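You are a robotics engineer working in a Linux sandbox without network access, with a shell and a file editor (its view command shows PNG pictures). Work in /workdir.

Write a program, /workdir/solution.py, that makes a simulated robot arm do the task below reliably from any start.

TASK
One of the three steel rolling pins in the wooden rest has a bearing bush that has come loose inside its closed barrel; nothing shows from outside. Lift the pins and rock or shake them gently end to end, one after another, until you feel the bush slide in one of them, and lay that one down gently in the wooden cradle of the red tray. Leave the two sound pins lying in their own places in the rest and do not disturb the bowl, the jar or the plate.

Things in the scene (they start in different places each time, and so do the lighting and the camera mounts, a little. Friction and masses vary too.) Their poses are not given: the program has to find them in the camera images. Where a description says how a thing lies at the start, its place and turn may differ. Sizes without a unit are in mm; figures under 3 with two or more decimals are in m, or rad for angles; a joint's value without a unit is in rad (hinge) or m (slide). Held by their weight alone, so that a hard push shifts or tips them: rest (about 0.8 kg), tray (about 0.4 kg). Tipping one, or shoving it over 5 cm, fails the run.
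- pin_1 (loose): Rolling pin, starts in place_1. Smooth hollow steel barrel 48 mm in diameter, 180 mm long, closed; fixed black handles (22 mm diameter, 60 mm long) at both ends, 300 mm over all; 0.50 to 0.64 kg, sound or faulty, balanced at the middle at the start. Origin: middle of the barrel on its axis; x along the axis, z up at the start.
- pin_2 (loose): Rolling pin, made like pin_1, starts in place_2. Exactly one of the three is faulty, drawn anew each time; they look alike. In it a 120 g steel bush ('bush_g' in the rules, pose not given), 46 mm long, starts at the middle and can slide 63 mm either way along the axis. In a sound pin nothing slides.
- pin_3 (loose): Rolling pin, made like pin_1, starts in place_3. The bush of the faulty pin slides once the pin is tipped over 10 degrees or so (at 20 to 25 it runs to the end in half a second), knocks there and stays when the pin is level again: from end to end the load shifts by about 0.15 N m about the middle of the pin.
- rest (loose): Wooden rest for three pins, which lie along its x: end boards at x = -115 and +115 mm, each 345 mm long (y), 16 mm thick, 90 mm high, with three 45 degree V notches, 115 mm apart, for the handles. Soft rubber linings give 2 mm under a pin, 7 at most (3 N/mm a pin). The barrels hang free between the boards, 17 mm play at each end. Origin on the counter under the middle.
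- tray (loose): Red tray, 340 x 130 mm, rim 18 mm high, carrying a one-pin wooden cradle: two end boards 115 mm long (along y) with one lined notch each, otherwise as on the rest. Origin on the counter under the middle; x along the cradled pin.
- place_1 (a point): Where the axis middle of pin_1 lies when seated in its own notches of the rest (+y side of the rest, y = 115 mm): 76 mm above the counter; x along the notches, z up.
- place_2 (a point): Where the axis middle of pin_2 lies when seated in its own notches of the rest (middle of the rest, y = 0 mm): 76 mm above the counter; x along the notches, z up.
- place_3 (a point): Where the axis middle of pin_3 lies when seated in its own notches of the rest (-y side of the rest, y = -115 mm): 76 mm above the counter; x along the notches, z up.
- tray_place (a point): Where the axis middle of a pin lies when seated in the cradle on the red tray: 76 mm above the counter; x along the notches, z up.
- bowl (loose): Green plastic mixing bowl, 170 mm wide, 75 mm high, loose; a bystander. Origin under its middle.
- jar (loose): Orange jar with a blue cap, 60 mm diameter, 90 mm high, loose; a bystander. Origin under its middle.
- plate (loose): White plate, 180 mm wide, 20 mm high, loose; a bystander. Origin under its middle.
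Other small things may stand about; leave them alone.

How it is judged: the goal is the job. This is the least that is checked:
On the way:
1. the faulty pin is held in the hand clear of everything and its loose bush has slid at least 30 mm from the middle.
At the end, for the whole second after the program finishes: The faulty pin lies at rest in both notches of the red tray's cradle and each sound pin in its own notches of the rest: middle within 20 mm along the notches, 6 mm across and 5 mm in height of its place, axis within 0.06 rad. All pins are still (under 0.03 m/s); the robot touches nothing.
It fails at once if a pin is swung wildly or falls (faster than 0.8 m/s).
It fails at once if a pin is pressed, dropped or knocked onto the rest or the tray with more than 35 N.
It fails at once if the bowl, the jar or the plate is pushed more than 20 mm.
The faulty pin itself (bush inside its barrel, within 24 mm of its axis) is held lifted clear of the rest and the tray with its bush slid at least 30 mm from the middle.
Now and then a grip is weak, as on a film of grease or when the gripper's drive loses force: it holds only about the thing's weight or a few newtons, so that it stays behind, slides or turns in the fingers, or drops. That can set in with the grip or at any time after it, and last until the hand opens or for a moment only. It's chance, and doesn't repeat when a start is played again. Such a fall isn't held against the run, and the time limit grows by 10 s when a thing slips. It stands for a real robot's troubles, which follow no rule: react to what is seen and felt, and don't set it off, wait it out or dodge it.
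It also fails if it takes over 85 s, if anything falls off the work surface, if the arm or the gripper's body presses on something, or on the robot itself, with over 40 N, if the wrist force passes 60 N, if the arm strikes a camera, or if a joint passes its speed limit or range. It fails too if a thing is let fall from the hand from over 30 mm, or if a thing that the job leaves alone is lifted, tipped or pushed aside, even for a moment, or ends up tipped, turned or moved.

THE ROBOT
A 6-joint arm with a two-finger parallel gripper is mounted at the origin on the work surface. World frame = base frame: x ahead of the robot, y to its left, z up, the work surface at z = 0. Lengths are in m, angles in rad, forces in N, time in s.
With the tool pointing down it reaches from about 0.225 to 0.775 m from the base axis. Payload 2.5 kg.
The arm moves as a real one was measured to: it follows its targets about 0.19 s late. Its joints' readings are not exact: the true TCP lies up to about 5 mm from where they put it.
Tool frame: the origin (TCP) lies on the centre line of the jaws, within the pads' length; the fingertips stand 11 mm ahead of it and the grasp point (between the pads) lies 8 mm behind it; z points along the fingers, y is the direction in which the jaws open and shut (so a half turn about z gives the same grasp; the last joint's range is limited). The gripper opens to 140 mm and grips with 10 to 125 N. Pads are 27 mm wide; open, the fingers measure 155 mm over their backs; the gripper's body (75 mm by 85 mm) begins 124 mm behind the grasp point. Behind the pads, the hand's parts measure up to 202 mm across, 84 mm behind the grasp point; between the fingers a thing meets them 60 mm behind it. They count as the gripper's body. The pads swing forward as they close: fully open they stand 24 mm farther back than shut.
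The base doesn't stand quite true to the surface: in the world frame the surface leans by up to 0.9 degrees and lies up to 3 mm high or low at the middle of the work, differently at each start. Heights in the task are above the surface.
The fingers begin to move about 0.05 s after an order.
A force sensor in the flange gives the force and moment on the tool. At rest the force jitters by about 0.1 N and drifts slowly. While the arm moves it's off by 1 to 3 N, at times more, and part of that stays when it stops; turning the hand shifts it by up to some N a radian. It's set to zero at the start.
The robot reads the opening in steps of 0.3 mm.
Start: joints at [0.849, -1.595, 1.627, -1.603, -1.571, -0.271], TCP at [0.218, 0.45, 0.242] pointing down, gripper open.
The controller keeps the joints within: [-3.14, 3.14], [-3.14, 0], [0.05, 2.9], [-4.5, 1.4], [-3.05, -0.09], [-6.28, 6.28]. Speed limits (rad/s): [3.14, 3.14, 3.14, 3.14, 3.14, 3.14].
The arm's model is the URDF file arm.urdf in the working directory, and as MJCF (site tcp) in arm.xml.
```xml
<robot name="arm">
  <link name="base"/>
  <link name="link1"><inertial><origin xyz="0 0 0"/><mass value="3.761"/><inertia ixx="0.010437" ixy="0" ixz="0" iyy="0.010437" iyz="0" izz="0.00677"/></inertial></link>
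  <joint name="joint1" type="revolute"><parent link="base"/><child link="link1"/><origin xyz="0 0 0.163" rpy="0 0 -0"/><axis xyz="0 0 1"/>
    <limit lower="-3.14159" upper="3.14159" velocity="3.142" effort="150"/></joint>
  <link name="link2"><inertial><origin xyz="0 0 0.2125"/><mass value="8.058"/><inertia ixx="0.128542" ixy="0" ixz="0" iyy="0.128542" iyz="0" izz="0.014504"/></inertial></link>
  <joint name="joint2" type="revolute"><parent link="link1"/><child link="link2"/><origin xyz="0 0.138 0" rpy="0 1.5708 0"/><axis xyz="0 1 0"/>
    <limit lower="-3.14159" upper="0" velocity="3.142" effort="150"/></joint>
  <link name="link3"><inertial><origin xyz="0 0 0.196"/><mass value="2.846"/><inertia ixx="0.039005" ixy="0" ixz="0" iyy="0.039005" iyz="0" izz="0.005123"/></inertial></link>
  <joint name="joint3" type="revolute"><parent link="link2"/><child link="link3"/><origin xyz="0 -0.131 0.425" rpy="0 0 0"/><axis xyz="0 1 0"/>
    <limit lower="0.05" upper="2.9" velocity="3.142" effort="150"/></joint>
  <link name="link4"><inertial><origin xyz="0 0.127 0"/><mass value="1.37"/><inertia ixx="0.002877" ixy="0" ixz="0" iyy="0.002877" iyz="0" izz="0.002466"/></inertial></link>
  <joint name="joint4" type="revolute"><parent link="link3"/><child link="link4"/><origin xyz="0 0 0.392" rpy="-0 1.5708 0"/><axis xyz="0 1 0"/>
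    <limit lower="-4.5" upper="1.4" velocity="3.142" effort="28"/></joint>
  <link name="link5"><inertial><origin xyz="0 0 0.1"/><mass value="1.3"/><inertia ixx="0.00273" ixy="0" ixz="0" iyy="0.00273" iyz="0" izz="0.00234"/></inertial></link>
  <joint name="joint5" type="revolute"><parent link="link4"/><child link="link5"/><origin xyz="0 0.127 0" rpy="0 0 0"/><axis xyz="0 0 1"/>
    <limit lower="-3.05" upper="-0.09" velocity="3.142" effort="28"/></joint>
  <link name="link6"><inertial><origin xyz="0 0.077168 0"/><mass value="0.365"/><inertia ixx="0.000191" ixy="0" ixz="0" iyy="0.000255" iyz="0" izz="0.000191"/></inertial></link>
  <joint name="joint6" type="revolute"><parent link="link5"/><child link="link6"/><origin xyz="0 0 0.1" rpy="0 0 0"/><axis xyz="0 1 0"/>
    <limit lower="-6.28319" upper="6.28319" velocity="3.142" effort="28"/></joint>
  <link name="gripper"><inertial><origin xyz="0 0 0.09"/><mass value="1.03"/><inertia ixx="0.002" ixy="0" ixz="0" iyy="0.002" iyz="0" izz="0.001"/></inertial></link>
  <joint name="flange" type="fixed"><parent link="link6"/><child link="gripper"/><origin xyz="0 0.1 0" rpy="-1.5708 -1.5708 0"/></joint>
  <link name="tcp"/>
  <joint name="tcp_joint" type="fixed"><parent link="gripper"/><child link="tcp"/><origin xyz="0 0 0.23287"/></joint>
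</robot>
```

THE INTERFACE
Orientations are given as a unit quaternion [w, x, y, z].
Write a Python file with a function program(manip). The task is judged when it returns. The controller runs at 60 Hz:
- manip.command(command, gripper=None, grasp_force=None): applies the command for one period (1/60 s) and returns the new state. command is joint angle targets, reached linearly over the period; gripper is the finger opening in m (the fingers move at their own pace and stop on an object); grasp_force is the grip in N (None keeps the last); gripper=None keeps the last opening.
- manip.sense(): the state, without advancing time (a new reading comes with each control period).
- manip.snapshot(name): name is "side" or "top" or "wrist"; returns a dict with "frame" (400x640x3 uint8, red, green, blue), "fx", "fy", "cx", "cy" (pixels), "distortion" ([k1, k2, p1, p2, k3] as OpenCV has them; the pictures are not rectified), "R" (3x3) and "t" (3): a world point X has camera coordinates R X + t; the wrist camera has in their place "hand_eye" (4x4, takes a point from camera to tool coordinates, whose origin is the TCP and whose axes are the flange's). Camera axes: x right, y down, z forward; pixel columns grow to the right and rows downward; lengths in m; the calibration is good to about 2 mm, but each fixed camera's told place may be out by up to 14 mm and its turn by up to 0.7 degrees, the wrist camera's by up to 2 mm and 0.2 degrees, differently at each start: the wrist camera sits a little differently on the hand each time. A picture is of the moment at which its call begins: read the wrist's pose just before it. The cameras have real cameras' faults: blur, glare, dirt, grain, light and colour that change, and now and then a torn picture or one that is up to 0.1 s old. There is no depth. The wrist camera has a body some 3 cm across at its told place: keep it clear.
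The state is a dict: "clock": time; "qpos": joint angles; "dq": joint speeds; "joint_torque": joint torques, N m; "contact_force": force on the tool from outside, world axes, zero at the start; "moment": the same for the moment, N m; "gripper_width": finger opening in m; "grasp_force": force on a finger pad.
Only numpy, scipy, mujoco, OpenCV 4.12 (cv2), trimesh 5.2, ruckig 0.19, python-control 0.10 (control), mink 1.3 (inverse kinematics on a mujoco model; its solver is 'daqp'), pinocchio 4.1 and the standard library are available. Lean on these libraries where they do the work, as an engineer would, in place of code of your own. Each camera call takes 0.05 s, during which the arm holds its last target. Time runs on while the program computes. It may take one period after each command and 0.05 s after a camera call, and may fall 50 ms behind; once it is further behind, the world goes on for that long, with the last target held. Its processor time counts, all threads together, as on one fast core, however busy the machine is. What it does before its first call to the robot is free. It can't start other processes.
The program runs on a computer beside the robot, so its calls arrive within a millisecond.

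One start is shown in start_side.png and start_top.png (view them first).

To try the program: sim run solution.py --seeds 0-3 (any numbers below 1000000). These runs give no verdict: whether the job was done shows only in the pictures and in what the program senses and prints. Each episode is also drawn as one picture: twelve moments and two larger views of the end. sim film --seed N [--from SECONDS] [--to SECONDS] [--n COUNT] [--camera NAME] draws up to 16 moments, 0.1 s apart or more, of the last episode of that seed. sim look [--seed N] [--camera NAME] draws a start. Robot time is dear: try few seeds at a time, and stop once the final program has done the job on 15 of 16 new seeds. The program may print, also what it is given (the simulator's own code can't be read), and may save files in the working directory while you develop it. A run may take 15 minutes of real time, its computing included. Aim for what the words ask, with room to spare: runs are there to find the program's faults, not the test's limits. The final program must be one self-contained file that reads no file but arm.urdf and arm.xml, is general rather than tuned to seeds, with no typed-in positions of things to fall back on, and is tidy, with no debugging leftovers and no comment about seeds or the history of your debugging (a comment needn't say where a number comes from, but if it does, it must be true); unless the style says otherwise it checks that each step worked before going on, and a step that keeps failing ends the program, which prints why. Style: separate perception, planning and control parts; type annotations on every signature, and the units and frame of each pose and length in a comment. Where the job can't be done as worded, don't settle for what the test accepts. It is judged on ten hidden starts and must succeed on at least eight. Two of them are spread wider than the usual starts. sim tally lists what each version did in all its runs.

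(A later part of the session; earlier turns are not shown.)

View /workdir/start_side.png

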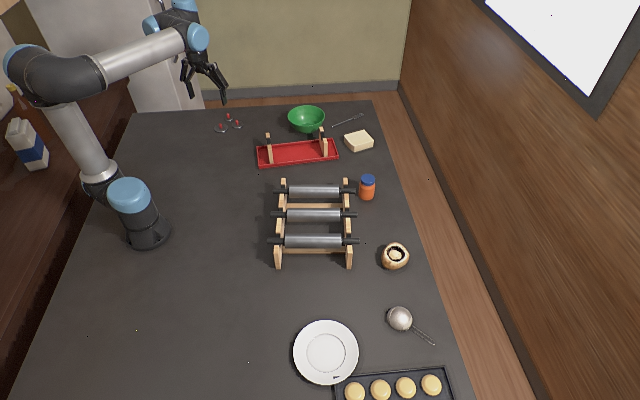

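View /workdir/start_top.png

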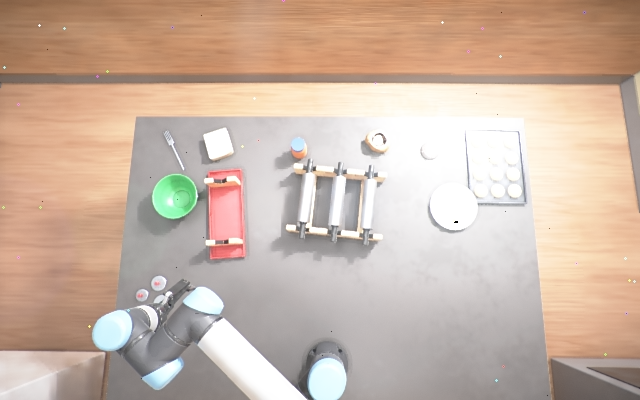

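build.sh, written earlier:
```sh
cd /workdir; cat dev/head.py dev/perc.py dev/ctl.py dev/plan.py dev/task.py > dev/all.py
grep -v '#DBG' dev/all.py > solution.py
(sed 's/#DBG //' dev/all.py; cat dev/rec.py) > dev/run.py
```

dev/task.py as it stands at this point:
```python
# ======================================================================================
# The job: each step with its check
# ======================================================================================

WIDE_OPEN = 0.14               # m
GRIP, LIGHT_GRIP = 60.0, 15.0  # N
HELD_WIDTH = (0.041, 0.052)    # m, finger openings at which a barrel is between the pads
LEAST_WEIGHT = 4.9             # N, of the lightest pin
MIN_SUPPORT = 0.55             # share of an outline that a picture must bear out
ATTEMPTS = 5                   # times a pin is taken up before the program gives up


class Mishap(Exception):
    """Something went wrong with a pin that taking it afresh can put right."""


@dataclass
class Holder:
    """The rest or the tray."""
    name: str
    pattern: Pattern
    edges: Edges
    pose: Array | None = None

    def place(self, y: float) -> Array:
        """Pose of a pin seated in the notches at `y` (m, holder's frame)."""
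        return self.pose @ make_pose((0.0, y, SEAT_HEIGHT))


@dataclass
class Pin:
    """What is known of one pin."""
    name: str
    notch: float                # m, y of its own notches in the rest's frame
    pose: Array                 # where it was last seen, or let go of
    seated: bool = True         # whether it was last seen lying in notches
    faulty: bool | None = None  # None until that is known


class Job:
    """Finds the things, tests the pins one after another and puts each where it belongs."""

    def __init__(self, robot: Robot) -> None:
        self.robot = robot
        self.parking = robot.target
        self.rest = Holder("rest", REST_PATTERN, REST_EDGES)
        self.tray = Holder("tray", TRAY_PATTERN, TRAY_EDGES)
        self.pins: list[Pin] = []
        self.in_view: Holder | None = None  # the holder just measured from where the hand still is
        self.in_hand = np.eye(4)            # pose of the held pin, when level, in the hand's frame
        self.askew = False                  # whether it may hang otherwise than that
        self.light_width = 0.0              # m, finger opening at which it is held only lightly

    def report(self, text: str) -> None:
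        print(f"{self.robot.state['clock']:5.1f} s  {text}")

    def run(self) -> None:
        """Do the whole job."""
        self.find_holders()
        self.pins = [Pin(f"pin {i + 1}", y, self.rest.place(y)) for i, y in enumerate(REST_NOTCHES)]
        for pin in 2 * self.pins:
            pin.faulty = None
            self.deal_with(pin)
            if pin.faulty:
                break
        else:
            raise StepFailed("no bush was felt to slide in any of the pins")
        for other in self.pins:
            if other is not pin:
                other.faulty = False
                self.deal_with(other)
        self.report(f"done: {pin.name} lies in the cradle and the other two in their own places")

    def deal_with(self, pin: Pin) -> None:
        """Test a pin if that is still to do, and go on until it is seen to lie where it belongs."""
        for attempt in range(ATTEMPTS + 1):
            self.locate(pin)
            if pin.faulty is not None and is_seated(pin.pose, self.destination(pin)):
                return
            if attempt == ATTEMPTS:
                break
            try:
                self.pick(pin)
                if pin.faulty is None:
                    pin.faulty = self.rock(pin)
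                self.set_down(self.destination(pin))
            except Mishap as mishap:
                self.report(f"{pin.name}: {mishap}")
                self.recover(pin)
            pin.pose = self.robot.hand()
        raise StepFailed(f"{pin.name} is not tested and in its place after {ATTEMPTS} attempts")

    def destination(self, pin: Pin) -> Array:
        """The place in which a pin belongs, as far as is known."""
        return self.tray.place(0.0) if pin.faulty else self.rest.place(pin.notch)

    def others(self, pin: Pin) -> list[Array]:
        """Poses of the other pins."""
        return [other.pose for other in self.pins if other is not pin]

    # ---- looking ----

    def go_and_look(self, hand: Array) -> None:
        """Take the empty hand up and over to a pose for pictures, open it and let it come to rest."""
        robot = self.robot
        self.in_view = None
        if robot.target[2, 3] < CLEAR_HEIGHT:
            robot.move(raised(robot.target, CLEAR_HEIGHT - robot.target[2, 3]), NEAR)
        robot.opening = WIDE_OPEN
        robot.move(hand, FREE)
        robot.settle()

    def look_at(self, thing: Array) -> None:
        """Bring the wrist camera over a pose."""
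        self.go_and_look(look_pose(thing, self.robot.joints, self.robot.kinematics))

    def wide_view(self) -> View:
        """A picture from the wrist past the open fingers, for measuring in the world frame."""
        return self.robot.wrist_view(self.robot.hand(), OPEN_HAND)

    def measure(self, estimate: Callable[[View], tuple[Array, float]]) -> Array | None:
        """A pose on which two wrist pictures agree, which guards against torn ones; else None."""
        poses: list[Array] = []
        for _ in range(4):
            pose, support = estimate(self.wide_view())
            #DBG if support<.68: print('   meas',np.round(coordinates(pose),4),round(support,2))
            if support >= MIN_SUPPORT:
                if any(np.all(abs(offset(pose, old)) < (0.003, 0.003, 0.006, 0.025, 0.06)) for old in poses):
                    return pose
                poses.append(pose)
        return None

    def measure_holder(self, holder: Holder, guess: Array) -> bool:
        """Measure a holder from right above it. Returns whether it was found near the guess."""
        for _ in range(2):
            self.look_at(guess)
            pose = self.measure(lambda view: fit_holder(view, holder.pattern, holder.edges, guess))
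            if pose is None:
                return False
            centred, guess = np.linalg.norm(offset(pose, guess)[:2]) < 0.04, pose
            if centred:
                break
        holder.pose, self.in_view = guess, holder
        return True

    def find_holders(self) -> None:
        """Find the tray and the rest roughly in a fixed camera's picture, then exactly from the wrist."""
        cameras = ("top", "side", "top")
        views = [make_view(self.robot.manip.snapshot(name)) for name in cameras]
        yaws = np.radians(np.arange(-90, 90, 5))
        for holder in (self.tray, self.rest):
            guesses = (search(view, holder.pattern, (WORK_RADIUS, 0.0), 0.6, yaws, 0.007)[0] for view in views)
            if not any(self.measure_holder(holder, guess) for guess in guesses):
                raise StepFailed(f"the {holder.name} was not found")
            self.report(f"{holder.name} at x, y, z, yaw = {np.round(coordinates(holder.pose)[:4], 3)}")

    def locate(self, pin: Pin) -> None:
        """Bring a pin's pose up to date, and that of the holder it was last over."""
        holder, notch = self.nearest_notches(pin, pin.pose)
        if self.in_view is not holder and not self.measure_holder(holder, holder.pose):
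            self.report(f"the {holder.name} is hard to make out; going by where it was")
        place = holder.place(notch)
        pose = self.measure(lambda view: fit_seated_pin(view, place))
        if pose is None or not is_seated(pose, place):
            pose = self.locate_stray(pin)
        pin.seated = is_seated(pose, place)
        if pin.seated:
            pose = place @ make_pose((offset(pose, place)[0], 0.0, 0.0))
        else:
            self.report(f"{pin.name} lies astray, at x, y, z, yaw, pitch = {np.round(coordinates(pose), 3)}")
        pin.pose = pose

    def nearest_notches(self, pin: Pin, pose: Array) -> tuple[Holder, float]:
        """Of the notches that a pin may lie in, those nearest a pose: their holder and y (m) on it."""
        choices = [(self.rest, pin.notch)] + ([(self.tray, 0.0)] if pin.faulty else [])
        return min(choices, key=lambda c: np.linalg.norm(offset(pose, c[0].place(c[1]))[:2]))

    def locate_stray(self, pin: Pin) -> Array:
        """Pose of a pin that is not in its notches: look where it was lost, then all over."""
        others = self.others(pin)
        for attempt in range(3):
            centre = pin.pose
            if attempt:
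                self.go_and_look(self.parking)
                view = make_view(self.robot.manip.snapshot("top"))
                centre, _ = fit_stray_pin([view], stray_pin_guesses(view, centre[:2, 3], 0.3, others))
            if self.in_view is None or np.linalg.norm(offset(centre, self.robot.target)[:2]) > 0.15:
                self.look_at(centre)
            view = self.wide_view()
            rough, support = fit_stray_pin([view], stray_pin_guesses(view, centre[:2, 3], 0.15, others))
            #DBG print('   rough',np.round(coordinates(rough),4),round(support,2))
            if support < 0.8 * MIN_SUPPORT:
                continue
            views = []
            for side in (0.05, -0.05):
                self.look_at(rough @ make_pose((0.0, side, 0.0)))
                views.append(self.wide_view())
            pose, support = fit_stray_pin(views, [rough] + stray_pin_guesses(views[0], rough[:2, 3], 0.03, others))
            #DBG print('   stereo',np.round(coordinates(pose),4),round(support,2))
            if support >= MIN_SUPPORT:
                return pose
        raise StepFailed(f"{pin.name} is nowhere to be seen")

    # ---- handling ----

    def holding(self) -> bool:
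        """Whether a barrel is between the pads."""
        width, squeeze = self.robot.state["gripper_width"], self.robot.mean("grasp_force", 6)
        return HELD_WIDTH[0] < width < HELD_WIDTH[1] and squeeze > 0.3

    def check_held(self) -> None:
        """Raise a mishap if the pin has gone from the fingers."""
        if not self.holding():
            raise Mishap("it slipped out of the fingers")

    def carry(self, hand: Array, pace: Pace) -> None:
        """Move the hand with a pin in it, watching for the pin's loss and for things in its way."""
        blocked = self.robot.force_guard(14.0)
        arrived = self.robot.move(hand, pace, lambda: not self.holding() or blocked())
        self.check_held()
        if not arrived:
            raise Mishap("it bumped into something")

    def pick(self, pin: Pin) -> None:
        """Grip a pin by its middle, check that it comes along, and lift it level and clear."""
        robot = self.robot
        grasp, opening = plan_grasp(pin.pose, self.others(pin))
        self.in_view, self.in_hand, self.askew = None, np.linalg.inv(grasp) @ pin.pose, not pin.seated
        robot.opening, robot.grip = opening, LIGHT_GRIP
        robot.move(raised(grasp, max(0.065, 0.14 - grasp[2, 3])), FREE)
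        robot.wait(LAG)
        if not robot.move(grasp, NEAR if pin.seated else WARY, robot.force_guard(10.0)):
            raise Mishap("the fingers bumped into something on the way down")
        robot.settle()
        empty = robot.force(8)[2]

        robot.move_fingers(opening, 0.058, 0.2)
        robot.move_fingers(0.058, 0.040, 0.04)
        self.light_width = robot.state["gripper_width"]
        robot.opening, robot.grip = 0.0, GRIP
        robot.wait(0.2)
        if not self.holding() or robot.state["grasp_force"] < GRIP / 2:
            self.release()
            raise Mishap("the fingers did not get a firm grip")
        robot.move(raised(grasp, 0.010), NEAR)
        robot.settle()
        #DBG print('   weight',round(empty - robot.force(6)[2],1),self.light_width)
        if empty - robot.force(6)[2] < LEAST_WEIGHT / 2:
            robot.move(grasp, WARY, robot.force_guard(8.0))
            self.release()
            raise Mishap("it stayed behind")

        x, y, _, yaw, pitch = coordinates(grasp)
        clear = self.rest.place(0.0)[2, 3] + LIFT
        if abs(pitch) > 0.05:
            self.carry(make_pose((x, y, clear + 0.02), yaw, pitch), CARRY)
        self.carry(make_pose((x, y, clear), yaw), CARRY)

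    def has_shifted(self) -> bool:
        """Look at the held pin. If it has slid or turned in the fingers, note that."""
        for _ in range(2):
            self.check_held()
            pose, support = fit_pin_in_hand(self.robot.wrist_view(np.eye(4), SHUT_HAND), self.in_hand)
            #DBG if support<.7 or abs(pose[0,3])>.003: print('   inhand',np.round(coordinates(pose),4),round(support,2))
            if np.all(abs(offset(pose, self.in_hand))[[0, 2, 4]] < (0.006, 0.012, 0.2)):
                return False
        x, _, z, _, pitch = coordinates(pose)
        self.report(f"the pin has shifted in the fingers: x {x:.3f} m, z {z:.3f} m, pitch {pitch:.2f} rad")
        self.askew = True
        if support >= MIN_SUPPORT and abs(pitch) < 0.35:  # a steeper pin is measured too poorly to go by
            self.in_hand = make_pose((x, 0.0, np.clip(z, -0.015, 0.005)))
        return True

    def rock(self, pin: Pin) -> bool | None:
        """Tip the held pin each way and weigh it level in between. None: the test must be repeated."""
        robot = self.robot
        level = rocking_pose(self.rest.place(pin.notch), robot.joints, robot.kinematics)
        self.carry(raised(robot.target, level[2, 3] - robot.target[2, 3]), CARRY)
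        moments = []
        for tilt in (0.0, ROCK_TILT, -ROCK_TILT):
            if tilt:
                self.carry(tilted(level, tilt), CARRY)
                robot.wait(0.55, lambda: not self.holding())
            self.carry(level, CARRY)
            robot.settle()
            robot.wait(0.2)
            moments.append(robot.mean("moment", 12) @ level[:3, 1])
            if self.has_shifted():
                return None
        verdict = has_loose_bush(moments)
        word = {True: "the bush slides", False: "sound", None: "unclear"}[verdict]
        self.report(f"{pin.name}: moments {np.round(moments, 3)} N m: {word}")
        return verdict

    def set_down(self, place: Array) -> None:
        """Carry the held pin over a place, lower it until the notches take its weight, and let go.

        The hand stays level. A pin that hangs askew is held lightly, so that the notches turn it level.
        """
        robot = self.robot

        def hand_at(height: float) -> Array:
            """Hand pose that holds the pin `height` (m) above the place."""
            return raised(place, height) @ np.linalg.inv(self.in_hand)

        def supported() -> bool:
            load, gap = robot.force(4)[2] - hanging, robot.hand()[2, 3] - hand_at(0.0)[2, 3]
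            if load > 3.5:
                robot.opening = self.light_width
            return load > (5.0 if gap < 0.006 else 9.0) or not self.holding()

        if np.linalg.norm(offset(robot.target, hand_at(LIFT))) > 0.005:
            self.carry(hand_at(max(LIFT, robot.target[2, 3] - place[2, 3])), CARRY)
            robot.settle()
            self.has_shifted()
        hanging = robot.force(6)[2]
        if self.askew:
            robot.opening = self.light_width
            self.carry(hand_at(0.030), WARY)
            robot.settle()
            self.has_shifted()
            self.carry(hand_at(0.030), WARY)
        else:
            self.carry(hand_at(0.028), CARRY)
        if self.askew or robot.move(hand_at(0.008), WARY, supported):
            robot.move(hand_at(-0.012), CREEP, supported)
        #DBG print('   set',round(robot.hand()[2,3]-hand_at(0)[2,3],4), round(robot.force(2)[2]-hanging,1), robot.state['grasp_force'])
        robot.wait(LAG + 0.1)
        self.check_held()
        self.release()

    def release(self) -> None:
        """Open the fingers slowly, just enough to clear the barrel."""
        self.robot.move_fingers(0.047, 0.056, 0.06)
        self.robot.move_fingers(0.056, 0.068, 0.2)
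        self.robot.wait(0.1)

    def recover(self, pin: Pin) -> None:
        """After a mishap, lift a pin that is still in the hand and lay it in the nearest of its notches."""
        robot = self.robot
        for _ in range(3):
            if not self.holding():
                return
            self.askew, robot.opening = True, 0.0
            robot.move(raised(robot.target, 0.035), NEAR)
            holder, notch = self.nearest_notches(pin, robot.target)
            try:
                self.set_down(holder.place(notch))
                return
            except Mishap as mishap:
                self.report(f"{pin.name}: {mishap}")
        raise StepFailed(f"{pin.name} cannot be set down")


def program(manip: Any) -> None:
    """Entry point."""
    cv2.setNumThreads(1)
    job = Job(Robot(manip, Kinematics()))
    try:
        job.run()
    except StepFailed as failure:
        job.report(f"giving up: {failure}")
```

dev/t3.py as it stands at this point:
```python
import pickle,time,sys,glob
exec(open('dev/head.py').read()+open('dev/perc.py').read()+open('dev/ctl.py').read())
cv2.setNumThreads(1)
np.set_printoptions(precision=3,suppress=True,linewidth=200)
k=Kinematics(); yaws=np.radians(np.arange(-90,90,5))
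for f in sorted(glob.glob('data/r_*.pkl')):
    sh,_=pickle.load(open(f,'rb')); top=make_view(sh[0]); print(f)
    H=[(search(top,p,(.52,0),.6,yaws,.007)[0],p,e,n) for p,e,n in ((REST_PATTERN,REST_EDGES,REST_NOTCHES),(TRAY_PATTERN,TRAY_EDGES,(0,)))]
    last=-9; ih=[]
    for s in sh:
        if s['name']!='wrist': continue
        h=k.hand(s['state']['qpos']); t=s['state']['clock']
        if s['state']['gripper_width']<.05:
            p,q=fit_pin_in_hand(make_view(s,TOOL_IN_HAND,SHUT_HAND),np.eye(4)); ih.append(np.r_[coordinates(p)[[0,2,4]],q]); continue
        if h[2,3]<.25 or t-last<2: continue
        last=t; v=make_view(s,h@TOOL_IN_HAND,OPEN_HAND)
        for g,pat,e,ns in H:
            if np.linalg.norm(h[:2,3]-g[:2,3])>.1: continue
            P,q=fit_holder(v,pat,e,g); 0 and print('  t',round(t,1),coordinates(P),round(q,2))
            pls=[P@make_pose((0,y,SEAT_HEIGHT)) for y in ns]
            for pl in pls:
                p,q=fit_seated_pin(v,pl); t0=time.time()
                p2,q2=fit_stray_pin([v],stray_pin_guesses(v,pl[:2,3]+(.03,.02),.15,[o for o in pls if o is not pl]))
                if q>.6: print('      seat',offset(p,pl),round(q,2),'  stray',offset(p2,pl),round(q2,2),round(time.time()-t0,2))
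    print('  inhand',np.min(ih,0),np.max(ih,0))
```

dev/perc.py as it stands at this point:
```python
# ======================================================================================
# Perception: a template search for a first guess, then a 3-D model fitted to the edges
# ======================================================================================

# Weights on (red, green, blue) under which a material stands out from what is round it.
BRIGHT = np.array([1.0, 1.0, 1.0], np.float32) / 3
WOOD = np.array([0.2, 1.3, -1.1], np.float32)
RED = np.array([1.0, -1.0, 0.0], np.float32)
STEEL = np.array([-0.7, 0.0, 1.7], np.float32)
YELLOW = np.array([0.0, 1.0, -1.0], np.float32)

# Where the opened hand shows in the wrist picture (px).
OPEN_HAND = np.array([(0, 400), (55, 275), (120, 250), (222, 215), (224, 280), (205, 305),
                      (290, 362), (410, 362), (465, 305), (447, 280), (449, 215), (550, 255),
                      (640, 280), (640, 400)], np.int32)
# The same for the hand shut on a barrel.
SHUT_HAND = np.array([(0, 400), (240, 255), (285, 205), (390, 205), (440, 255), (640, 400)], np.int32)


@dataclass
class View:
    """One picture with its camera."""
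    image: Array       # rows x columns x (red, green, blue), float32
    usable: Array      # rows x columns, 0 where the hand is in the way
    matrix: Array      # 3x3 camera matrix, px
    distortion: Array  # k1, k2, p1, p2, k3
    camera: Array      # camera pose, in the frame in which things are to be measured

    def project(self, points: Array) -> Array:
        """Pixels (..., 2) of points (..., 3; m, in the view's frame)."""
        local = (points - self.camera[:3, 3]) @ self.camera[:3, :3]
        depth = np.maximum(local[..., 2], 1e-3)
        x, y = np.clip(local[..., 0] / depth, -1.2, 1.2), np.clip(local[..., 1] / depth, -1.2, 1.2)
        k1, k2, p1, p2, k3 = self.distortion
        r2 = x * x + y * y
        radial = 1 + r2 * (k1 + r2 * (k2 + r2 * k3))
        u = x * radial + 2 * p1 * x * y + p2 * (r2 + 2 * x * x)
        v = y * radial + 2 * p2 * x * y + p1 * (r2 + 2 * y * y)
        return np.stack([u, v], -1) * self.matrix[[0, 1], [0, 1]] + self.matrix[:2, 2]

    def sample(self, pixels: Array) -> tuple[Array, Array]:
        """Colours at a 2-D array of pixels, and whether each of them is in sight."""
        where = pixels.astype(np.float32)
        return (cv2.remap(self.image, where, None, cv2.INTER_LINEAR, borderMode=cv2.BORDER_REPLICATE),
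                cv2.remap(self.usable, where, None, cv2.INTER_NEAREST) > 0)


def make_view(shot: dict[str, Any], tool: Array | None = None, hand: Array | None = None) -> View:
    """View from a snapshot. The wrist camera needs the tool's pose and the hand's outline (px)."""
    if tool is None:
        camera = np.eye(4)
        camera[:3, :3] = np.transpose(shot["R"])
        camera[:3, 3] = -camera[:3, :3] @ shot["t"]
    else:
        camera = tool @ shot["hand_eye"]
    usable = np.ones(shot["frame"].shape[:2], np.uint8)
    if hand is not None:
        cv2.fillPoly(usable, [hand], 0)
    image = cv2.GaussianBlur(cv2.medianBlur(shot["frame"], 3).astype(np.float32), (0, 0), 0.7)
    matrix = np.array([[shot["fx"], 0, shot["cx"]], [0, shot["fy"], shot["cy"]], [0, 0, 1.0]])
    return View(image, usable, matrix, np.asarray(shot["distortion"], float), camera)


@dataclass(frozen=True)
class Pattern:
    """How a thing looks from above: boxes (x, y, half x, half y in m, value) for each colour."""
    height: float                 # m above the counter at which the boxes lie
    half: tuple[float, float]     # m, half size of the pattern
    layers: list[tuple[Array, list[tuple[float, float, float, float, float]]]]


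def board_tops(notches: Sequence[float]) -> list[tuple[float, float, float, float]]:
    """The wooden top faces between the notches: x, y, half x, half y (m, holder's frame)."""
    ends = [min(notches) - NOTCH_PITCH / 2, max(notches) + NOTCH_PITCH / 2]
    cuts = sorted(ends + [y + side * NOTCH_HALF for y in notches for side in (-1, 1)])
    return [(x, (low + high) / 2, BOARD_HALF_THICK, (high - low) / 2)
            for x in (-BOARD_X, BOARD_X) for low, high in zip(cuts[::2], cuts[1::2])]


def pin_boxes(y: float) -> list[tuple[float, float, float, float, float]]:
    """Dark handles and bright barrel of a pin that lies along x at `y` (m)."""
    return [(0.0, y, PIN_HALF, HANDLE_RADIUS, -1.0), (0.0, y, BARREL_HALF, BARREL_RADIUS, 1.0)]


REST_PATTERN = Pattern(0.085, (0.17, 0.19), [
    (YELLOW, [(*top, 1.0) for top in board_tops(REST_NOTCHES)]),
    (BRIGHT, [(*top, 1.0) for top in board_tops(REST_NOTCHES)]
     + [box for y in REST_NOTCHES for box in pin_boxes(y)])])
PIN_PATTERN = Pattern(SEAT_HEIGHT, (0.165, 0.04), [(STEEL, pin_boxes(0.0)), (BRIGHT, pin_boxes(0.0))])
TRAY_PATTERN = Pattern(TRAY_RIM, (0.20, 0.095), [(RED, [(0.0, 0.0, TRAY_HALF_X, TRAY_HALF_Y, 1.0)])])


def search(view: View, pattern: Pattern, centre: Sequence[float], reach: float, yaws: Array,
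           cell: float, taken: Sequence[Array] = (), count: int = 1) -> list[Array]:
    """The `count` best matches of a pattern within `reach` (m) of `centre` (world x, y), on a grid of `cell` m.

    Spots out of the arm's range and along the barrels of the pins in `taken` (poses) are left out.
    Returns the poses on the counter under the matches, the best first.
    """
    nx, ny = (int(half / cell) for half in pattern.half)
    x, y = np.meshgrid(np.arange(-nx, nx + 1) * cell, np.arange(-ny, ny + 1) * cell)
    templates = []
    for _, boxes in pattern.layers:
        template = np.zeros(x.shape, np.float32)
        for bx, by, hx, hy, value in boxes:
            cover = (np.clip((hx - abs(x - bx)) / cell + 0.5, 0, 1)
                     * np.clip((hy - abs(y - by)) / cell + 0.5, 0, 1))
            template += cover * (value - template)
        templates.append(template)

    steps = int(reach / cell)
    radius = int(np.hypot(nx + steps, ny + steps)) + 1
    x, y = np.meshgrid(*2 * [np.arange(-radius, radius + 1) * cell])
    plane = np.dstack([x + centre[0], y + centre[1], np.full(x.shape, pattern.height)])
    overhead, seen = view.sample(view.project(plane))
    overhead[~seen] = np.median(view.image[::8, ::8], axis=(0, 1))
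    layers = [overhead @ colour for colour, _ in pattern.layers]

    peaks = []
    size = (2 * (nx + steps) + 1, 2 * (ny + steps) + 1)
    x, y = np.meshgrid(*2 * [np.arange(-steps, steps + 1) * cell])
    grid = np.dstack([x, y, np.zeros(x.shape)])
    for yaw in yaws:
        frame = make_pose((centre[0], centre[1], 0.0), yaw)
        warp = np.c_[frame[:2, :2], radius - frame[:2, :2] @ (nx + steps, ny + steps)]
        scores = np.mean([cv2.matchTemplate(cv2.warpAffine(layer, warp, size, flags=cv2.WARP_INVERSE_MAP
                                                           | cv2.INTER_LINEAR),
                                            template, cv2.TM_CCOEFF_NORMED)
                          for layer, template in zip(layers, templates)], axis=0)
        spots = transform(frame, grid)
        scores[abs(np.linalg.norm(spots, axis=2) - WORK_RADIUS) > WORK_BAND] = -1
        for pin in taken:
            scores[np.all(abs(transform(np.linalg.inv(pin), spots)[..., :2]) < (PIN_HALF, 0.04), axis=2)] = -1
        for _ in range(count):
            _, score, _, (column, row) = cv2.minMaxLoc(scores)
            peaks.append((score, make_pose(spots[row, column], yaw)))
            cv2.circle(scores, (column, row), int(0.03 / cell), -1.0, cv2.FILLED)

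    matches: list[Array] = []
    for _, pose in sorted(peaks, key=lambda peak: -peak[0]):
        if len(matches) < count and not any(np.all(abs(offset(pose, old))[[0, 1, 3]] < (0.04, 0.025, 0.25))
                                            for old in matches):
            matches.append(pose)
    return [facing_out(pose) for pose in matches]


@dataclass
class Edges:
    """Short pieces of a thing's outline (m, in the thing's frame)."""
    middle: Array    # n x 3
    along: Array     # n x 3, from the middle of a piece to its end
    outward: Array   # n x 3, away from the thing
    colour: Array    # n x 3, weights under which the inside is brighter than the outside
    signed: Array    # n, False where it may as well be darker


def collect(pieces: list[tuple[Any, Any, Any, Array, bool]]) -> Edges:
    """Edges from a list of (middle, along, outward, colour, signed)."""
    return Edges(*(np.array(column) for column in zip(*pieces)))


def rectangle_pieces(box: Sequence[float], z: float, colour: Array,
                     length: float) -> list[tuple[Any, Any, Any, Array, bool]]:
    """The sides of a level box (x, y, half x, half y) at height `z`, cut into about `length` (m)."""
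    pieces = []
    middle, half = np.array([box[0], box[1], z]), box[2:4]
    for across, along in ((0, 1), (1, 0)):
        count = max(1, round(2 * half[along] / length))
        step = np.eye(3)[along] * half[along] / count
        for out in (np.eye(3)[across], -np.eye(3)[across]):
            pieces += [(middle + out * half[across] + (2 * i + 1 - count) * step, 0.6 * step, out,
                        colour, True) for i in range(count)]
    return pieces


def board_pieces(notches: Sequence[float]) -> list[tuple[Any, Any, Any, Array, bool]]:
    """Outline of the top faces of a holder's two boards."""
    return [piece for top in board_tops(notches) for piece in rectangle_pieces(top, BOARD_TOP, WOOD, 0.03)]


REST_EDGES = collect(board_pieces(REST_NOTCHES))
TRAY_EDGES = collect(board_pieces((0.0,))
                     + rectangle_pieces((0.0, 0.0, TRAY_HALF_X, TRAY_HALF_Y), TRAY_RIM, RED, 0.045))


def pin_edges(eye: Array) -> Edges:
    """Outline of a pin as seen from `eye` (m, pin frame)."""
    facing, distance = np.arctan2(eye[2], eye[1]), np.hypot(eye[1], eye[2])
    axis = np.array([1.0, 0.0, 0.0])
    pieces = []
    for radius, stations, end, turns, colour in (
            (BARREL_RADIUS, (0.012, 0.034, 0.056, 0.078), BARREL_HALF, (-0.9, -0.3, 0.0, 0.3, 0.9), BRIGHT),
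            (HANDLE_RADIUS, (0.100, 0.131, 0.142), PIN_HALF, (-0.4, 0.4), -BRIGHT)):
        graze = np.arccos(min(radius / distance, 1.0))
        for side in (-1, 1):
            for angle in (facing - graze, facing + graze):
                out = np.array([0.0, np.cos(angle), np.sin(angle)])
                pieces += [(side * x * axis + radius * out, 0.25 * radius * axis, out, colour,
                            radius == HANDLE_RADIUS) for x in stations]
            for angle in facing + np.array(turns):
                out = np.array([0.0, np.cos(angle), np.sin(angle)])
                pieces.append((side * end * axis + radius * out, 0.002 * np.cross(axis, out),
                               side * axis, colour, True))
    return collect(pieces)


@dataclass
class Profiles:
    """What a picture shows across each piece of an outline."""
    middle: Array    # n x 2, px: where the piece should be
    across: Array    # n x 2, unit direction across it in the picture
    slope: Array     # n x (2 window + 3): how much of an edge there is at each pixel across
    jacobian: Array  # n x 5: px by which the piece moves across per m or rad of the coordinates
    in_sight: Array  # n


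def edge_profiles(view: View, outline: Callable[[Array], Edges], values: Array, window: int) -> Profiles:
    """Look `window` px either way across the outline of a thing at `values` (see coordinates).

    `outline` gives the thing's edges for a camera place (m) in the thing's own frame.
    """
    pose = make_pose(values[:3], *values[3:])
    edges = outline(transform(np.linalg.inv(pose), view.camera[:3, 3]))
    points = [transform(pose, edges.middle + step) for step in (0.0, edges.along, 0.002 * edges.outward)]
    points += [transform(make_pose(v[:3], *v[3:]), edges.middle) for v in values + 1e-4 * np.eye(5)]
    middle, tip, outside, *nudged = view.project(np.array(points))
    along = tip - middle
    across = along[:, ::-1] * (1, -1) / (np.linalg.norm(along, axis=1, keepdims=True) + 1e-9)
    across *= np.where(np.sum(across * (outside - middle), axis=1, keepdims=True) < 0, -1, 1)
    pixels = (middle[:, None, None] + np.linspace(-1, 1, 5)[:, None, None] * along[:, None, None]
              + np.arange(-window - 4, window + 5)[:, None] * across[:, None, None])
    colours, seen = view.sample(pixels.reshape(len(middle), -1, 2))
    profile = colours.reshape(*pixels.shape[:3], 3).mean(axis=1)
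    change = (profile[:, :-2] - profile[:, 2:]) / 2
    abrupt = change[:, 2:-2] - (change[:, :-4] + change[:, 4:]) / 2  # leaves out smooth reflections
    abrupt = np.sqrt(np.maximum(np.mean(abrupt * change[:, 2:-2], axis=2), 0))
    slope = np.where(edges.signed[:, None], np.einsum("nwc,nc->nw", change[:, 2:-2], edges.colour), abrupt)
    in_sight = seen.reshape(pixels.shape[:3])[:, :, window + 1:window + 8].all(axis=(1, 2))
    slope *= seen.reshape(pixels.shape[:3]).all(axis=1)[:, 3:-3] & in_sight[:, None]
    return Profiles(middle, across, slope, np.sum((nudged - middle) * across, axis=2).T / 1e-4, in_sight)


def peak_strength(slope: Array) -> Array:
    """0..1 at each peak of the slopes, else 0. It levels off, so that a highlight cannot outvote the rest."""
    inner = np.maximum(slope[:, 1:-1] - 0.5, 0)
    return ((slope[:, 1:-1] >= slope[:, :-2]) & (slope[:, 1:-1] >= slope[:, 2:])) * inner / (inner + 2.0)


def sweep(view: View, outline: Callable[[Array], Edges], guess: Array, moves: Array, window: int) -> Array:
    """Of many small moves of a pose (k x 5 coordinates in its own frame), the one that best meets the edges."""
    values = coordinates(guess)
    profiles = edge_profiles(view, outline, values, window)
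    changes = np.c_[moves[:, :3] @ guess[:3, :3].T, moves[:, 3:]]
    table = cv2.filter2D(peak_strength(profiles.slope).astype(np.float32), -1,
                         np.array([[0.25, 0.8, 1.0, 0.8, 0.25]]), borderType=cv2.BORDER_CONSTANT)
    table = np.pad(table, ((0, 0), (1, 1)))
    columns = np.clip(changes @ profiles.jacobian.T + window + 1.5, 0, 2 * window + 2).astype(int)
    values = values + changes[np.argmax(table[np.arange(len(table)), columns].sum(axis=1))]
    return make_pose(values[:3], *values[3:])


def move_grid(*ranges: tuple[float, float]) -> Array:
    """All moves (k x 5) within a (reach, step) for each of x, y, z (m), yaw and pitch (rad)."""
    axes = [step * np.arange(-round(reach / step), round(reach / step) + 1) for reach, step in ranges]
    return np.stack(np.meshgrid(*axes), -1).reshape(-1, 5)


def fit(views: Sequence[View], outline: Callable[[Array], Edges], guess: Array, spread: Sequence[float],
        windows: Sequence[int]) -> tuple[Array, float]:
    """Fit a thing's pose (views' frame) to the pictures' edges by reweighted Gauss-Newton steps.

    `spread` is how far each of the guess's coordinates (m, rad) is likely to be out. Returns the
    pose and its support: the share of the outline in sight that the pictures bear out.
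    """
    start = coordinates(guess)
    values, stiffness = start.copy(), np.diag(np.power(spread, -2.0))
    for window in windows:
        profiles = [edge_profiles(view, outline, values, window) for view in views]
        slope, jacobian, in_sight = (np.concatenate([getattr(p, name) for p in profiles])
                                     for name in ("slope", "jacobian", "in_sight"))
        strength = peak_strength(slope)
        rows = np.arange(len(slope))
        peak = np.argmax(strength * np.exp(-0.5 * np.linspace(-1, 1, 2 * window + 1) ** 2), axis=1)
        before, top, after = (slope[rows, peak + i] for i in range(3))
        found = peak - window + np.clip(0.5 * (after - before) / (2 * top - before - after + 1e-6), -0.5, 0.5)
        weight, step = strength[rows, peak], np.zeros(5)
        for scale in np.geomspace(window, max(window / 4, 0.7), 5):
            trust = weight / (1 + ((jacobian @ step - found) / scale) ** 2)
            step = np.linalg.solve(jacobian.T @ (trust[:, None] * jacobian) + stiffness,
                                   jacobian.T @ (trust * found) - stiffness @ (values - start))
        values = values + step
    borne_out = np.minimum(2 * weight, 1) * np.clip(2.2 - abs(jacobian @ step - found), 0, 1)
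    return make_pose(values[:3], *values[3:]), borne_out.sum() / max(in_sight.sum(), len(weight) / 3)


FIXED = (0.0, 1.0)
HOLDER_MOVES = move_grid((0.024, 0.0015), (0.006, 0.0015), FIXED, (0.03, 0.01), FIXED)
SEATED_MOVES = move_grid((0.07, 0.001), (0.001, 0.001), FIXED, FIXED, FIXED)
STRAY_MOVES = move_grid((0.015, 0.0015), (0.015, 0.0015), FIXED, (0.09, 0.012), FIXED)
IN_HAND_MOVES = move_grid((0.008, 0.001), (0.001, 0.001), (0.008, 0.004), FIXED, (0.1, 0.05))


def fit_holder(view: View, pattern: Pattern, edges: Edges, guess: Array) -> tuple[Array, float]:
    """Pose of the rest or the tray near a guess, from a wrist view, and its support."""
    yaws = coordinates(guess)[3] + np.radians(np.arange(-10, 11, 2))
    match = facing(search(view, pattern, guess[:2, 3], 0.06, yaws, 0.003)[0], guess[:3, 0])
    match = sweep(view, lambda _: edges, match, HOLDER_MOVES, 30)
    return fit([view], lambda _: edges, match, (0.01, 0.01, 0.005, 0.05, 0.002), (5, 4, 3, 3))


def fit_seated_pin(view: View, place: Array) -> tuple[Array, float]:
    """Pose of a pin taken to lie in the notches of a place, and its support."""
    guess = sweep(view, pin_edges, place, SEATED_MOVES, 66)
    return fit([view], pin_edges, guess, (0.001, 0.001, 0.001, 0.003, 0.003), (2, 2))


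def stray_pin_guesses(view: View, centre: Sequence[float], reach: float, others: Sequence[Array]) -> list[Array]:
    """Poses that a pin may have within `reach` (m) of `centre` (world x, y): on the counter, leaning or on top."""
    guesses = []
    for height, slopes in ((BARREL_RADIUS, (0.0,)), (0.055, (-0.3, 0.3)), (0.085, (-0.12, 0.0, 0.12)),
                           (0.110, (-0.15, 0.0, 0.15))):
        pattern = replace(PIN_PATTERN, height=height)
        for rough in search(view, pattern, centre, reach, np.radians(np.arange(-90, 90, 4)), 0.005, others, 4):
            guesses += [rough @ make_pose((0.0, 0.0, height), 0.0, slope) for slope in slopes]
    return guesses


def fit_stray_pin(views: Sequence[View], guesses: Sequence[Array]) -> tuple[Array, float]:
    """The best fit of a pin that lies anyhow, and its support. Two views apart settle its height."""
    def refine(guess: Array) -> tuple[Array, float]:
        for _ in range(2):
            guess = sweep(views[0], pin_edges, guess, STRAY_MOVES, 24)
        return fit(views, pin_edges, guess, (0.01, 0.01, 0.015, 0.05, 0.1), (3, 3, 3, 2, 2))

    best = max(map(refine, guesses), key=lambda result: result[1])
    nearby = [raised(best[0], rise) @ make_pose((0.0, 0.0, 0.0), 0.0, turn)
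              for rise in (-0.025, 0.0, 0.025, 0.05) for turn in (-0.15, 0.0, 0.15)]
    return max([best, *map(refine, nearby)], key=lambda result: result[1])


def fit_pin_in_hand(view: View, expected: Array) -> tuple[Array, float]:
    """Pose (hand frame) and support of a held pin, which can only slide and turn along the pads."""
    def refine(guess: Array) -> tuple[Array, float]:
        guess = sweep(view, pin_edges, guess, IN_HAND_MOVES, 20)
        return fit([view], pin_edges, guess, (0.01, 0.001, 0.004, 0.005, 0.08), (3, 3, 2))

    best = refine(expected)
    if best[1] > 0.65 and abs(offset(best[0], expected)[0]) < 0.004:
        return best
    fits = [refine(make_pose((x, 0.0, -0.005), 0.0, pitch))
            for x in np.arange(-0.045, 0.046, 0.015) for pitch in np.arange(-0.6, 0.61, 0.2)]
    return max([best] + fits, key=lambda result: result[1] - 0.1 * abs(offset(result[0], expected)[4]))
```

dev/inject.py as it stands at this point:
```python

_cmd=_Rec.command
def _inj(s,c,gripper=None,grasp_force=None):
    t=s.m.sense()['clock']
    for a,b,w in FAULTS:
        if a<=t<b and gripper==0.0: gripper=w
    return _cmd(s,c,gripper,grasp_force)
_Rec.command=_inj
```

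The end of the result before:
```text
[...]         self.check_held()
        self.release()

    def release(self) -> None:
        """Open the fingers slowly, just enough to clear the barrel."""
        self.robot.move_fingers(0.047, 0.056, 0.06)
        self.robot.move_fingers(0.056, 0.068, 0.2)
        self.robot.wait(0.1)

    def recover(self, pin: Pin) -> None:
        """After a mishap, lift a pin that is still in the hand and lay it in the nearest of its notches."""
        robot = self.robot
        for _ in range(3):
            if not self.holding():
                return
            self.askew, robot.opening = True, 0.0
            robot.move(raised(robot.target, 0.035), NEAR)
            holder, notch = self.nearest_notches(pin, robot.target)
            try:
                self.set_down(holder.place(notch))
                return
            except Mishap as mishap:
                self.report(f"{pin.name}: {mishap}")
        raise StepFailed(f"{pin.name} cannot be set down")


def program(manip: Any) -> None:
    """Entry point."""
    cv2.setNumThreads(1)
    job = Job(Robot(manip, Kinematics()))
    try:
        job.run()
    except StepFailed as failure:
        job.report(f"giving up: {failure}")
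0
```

```bash
cd /workdir; python - <<'E'
s=open('dev/task.py').read()
s=s.replace('''        robot.opening, robot.grip = 0.0, GRIP
''','''        robot.opening, robot.grip = self.light_width - SQUEEZE, GRIP
''').replace("self.askew, robot.opening = True, 0.0","self.askew, robot.opening = True, self.light_width - SQUEEZE")
s=s.replace('''HELD_WIDTH =''','''SQUEEZE = 0.003                # m past a light grip; fingers shut further would wedge a slipping pin down
HELD_WIDTH =''',1)
s=s.replace('''        robot.wait(LAG + 0.1)
        self.check_held()
''','''        robot.wait(LAG + 0.1)
''')
s=s.replace('''            if not self.holding():
                return
''','''            if not self.holding():
                robot.wait(0.3)
                robot.opening = max(robot.opening, RELEASE_WIDTH)
                robot.wait(0.2)
                return
''').replace("WIDE_OPEN = 0.14               # m","WIDE_OPEN = 0.14               # m\nRELEASE_WIDTH = 0.068          # m").replace("0.056, 0.068, 0.2","0.056, RELEASE_WIDTH, 0.2")
s=s.replace('''        x, _, z, _, pitch = coordinates(pose)
        self.report(f"the pin has shifted in the fingers: x {x:.3f} m, z {z:.3f} m, pitch {pitch:.2f} rad")
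        self.askew = True
        if support >= MIN_SUPPORT and abs(pitch) < 0.35:''','''        self.askew = True
        if support < MIN_SUPPORT:
            self.report("the held pin is hard to make out; going by feel")
            return False
        x, _, z, _, pitch = coordinates(pose)
        self.report(f"the pin has shifted in the fingers: x {x:.3f} m, z {z:.3f} m, pitch {pitch:.2f} rad")
        if abs(pitch) < 0.35:''')
s=s.replace('''text: str) -> None:
''','''text: str) -> None:
        """Print a line with the time."""
''')
s=s.replace('''        def supported() -> bool:
''','''        def supported() -> bool:
            """Whether to stop lowering. Also eases the grip at the first touch."""
''')
s=s.replace('''        for pin in 2 * self.pins:
''','''        for pin in 2 * self.pins:  # a second round, should the first find nothing
''')
open('dev/task.py','w').write(s)
s=open('dev/perc.py').read()
s=s.replace('''    return max([best] + fits, key=lambda result: result[1] - 0.1 * abs(offset(result[0], expected)[4]))''','''    other = max(fits, key=lambda result: result[1] - 0.1 * abs(offset(result[0], expected)[4]))
    return other if other[1] > best[1] + 0.06 else best''')
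s=s.replace("facing, distance = np","bearing, distance = np").replace("(facing - graze, facing + graze)","(bearing - graze, bearing + graze)").replace("in facing + np","in bearing + np")
s=s.replace("list[tuple[Any, Any, Any, Array, bool]]","list[Piece]").replace('''@dataclass
class Edges''','''Piece = tuple[Array, Array, Array, Array, bool]  # one row of Edges


@dataclass
class Edges''').replace('''def rectangle_pieces(box: Sequence[float], z: float, colour: Array,
                     length''','''def rectangle_pieces(box: Sequence[float], z: float, colour: Array, length''').replace('"""Edges from a list of (middle, along, outward, colour, signed)."""','"""Edges from a list of their pieces."""')
s=s.replace('''    middle: Array    # n x 2, px: where the piece should be
    across: Array    # n x 2, unit direction across it in the picture
''','').replace("Profiles(middle, across, slope","Profiles(slope")
s=s.replace("FIXED = (0.0, 1.0)","FIXED = (0.0, 1.0)  # a coordinate that a sweep leaves as it is")
open('dev/perc.py','w').write(s)
E
grep -n "SEATED_MOVES" dev/perc.py; sed -i 's/gripper==0.0/gripper<.046/' dev/inject.py
sh dev/build.sh; sim run dev/run.py --seeds 10-13
```

```text
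298:SEATED_MOVES = move_grid((0.07, 0.001), (0.001, 0.001), FIXED, FIXED, FIXED)
313:    guess = sweep(view, pin_edges, place, SEATED_MOVES, 66)
seed 10: ran (26.14 s, 0.09 s of it while the program computed)
  peaks (forces smoothed over 0.04 s; joint_speed as a share of its limit): {'wrist_N': 7.49, 'joint_speed': 0.37}
  printed:
      2.0 s  tray at x, y, z, yaw = [0.558 0.189 0.005 0.13 ]
      3.9 s  rest at x, y, z, yaw = [ 0.623 -0.178 -0.001 -0.148]
       weight 5.3 0.04758
     15.6 s  pin 1: moments [ 0.024  0.099 -0.05 ] N m: the bush slides
       set 0.0001 5.5 62.33425181591883
     24.8 s  done: pin 1 lies in the cradle and the other two in their own places
    data/r_214826204.pkl
seed 11: ran (1.5 s, 0.05 s of it while the program computed)
  peaks (forces smoothed over 0.04 s; joint_speed as a share of its limit): {'wrist_N': 0.02, 'joint_speed': 0.0}
  printed:
      0.0 s  giving up: the thing at (0.57, -0.61) is out of reach
    data/r_214789263.pkl
seed 12: ran (60.08 s, 0.16 s of it while the program computed)
  peaks (forces smoothed over 0.04 s; joint_speed as a share of its limit): {'wrist_N': 7.85, 'joint_speed': 0.36}
  printed:
      2.1 s  tray at x, y, z, yaw = [ 0.437  0.155  0.003 -0.163]
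      3.9 s  rest at x, y, z, yaw = [ 0.465 -0.174  0.003 -0.138]
       weight 5.5 0.04758
     15.4 s  pin 1: moments [-0.077 -0.056 -0.066] N m: sound
       set 0.0059 7.0 8.61475060770772
       weight 6.8 0.04758
     31.7 s  pin 2: moments [-0.056 -0.074 -0.068] N m: sound
       set 0.002 5.7 62.33909962407779
       weight 6.4 0.04758
     48.4 s  pin 3: moments [-0.099  0.051 -0.148] N m: the bush slides
       set -0.0026 6.1 62.42777213221416
     58.7 s  done: pin 3 lies in the cradle and the other two in their own places
    data/r_214879004.pkl
seed 13: ran (61.0 s, 0.17 s of it while the program computed)
  peaks (forces smoothed over 0.04 s; joint_speed as a share of its limit): {'wrist_N': 7.07, 'joint_speed': 0.36}
  printed:
      2.1 s  tray at x, y, z, yaw = [ 0.515  0.276  0.006 -0.207]
      4.1 s  rest at x, y, z, yaw = [ 0.607 -0.109  0.001 -0.105]
       weight 6.6 0.04758
     15.5 s  pin 1: moments [0.01  0.008 0.008] N m: sound
       set 0.0014 5.5 26.44309870811412
       weight 5.6 0.04758
     32.3 s  pin 2: moments [0.016 0.02  0.027] N m: sound
       set 0.0008 5.6 26.548376491555246
       weight 5.5 0.04758
     49.1 s  pin 3: moments [-0.002  0.077 -0.065] N m: the bush slides
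       set -0.0004 5.7 14.469204906363302
     59.6 s  done: pin 3 lies in the cradle and the other two in their own places
    data/r_214880584.pkl
seed 10 drawn, picture: /workdir/pics/film_29_10.png
seed 12 drawn, picture: /workdir/pics/film_29_12.png
seed 13 drawn, picture: /workdir/pics/film_29_13.png
4 run
```

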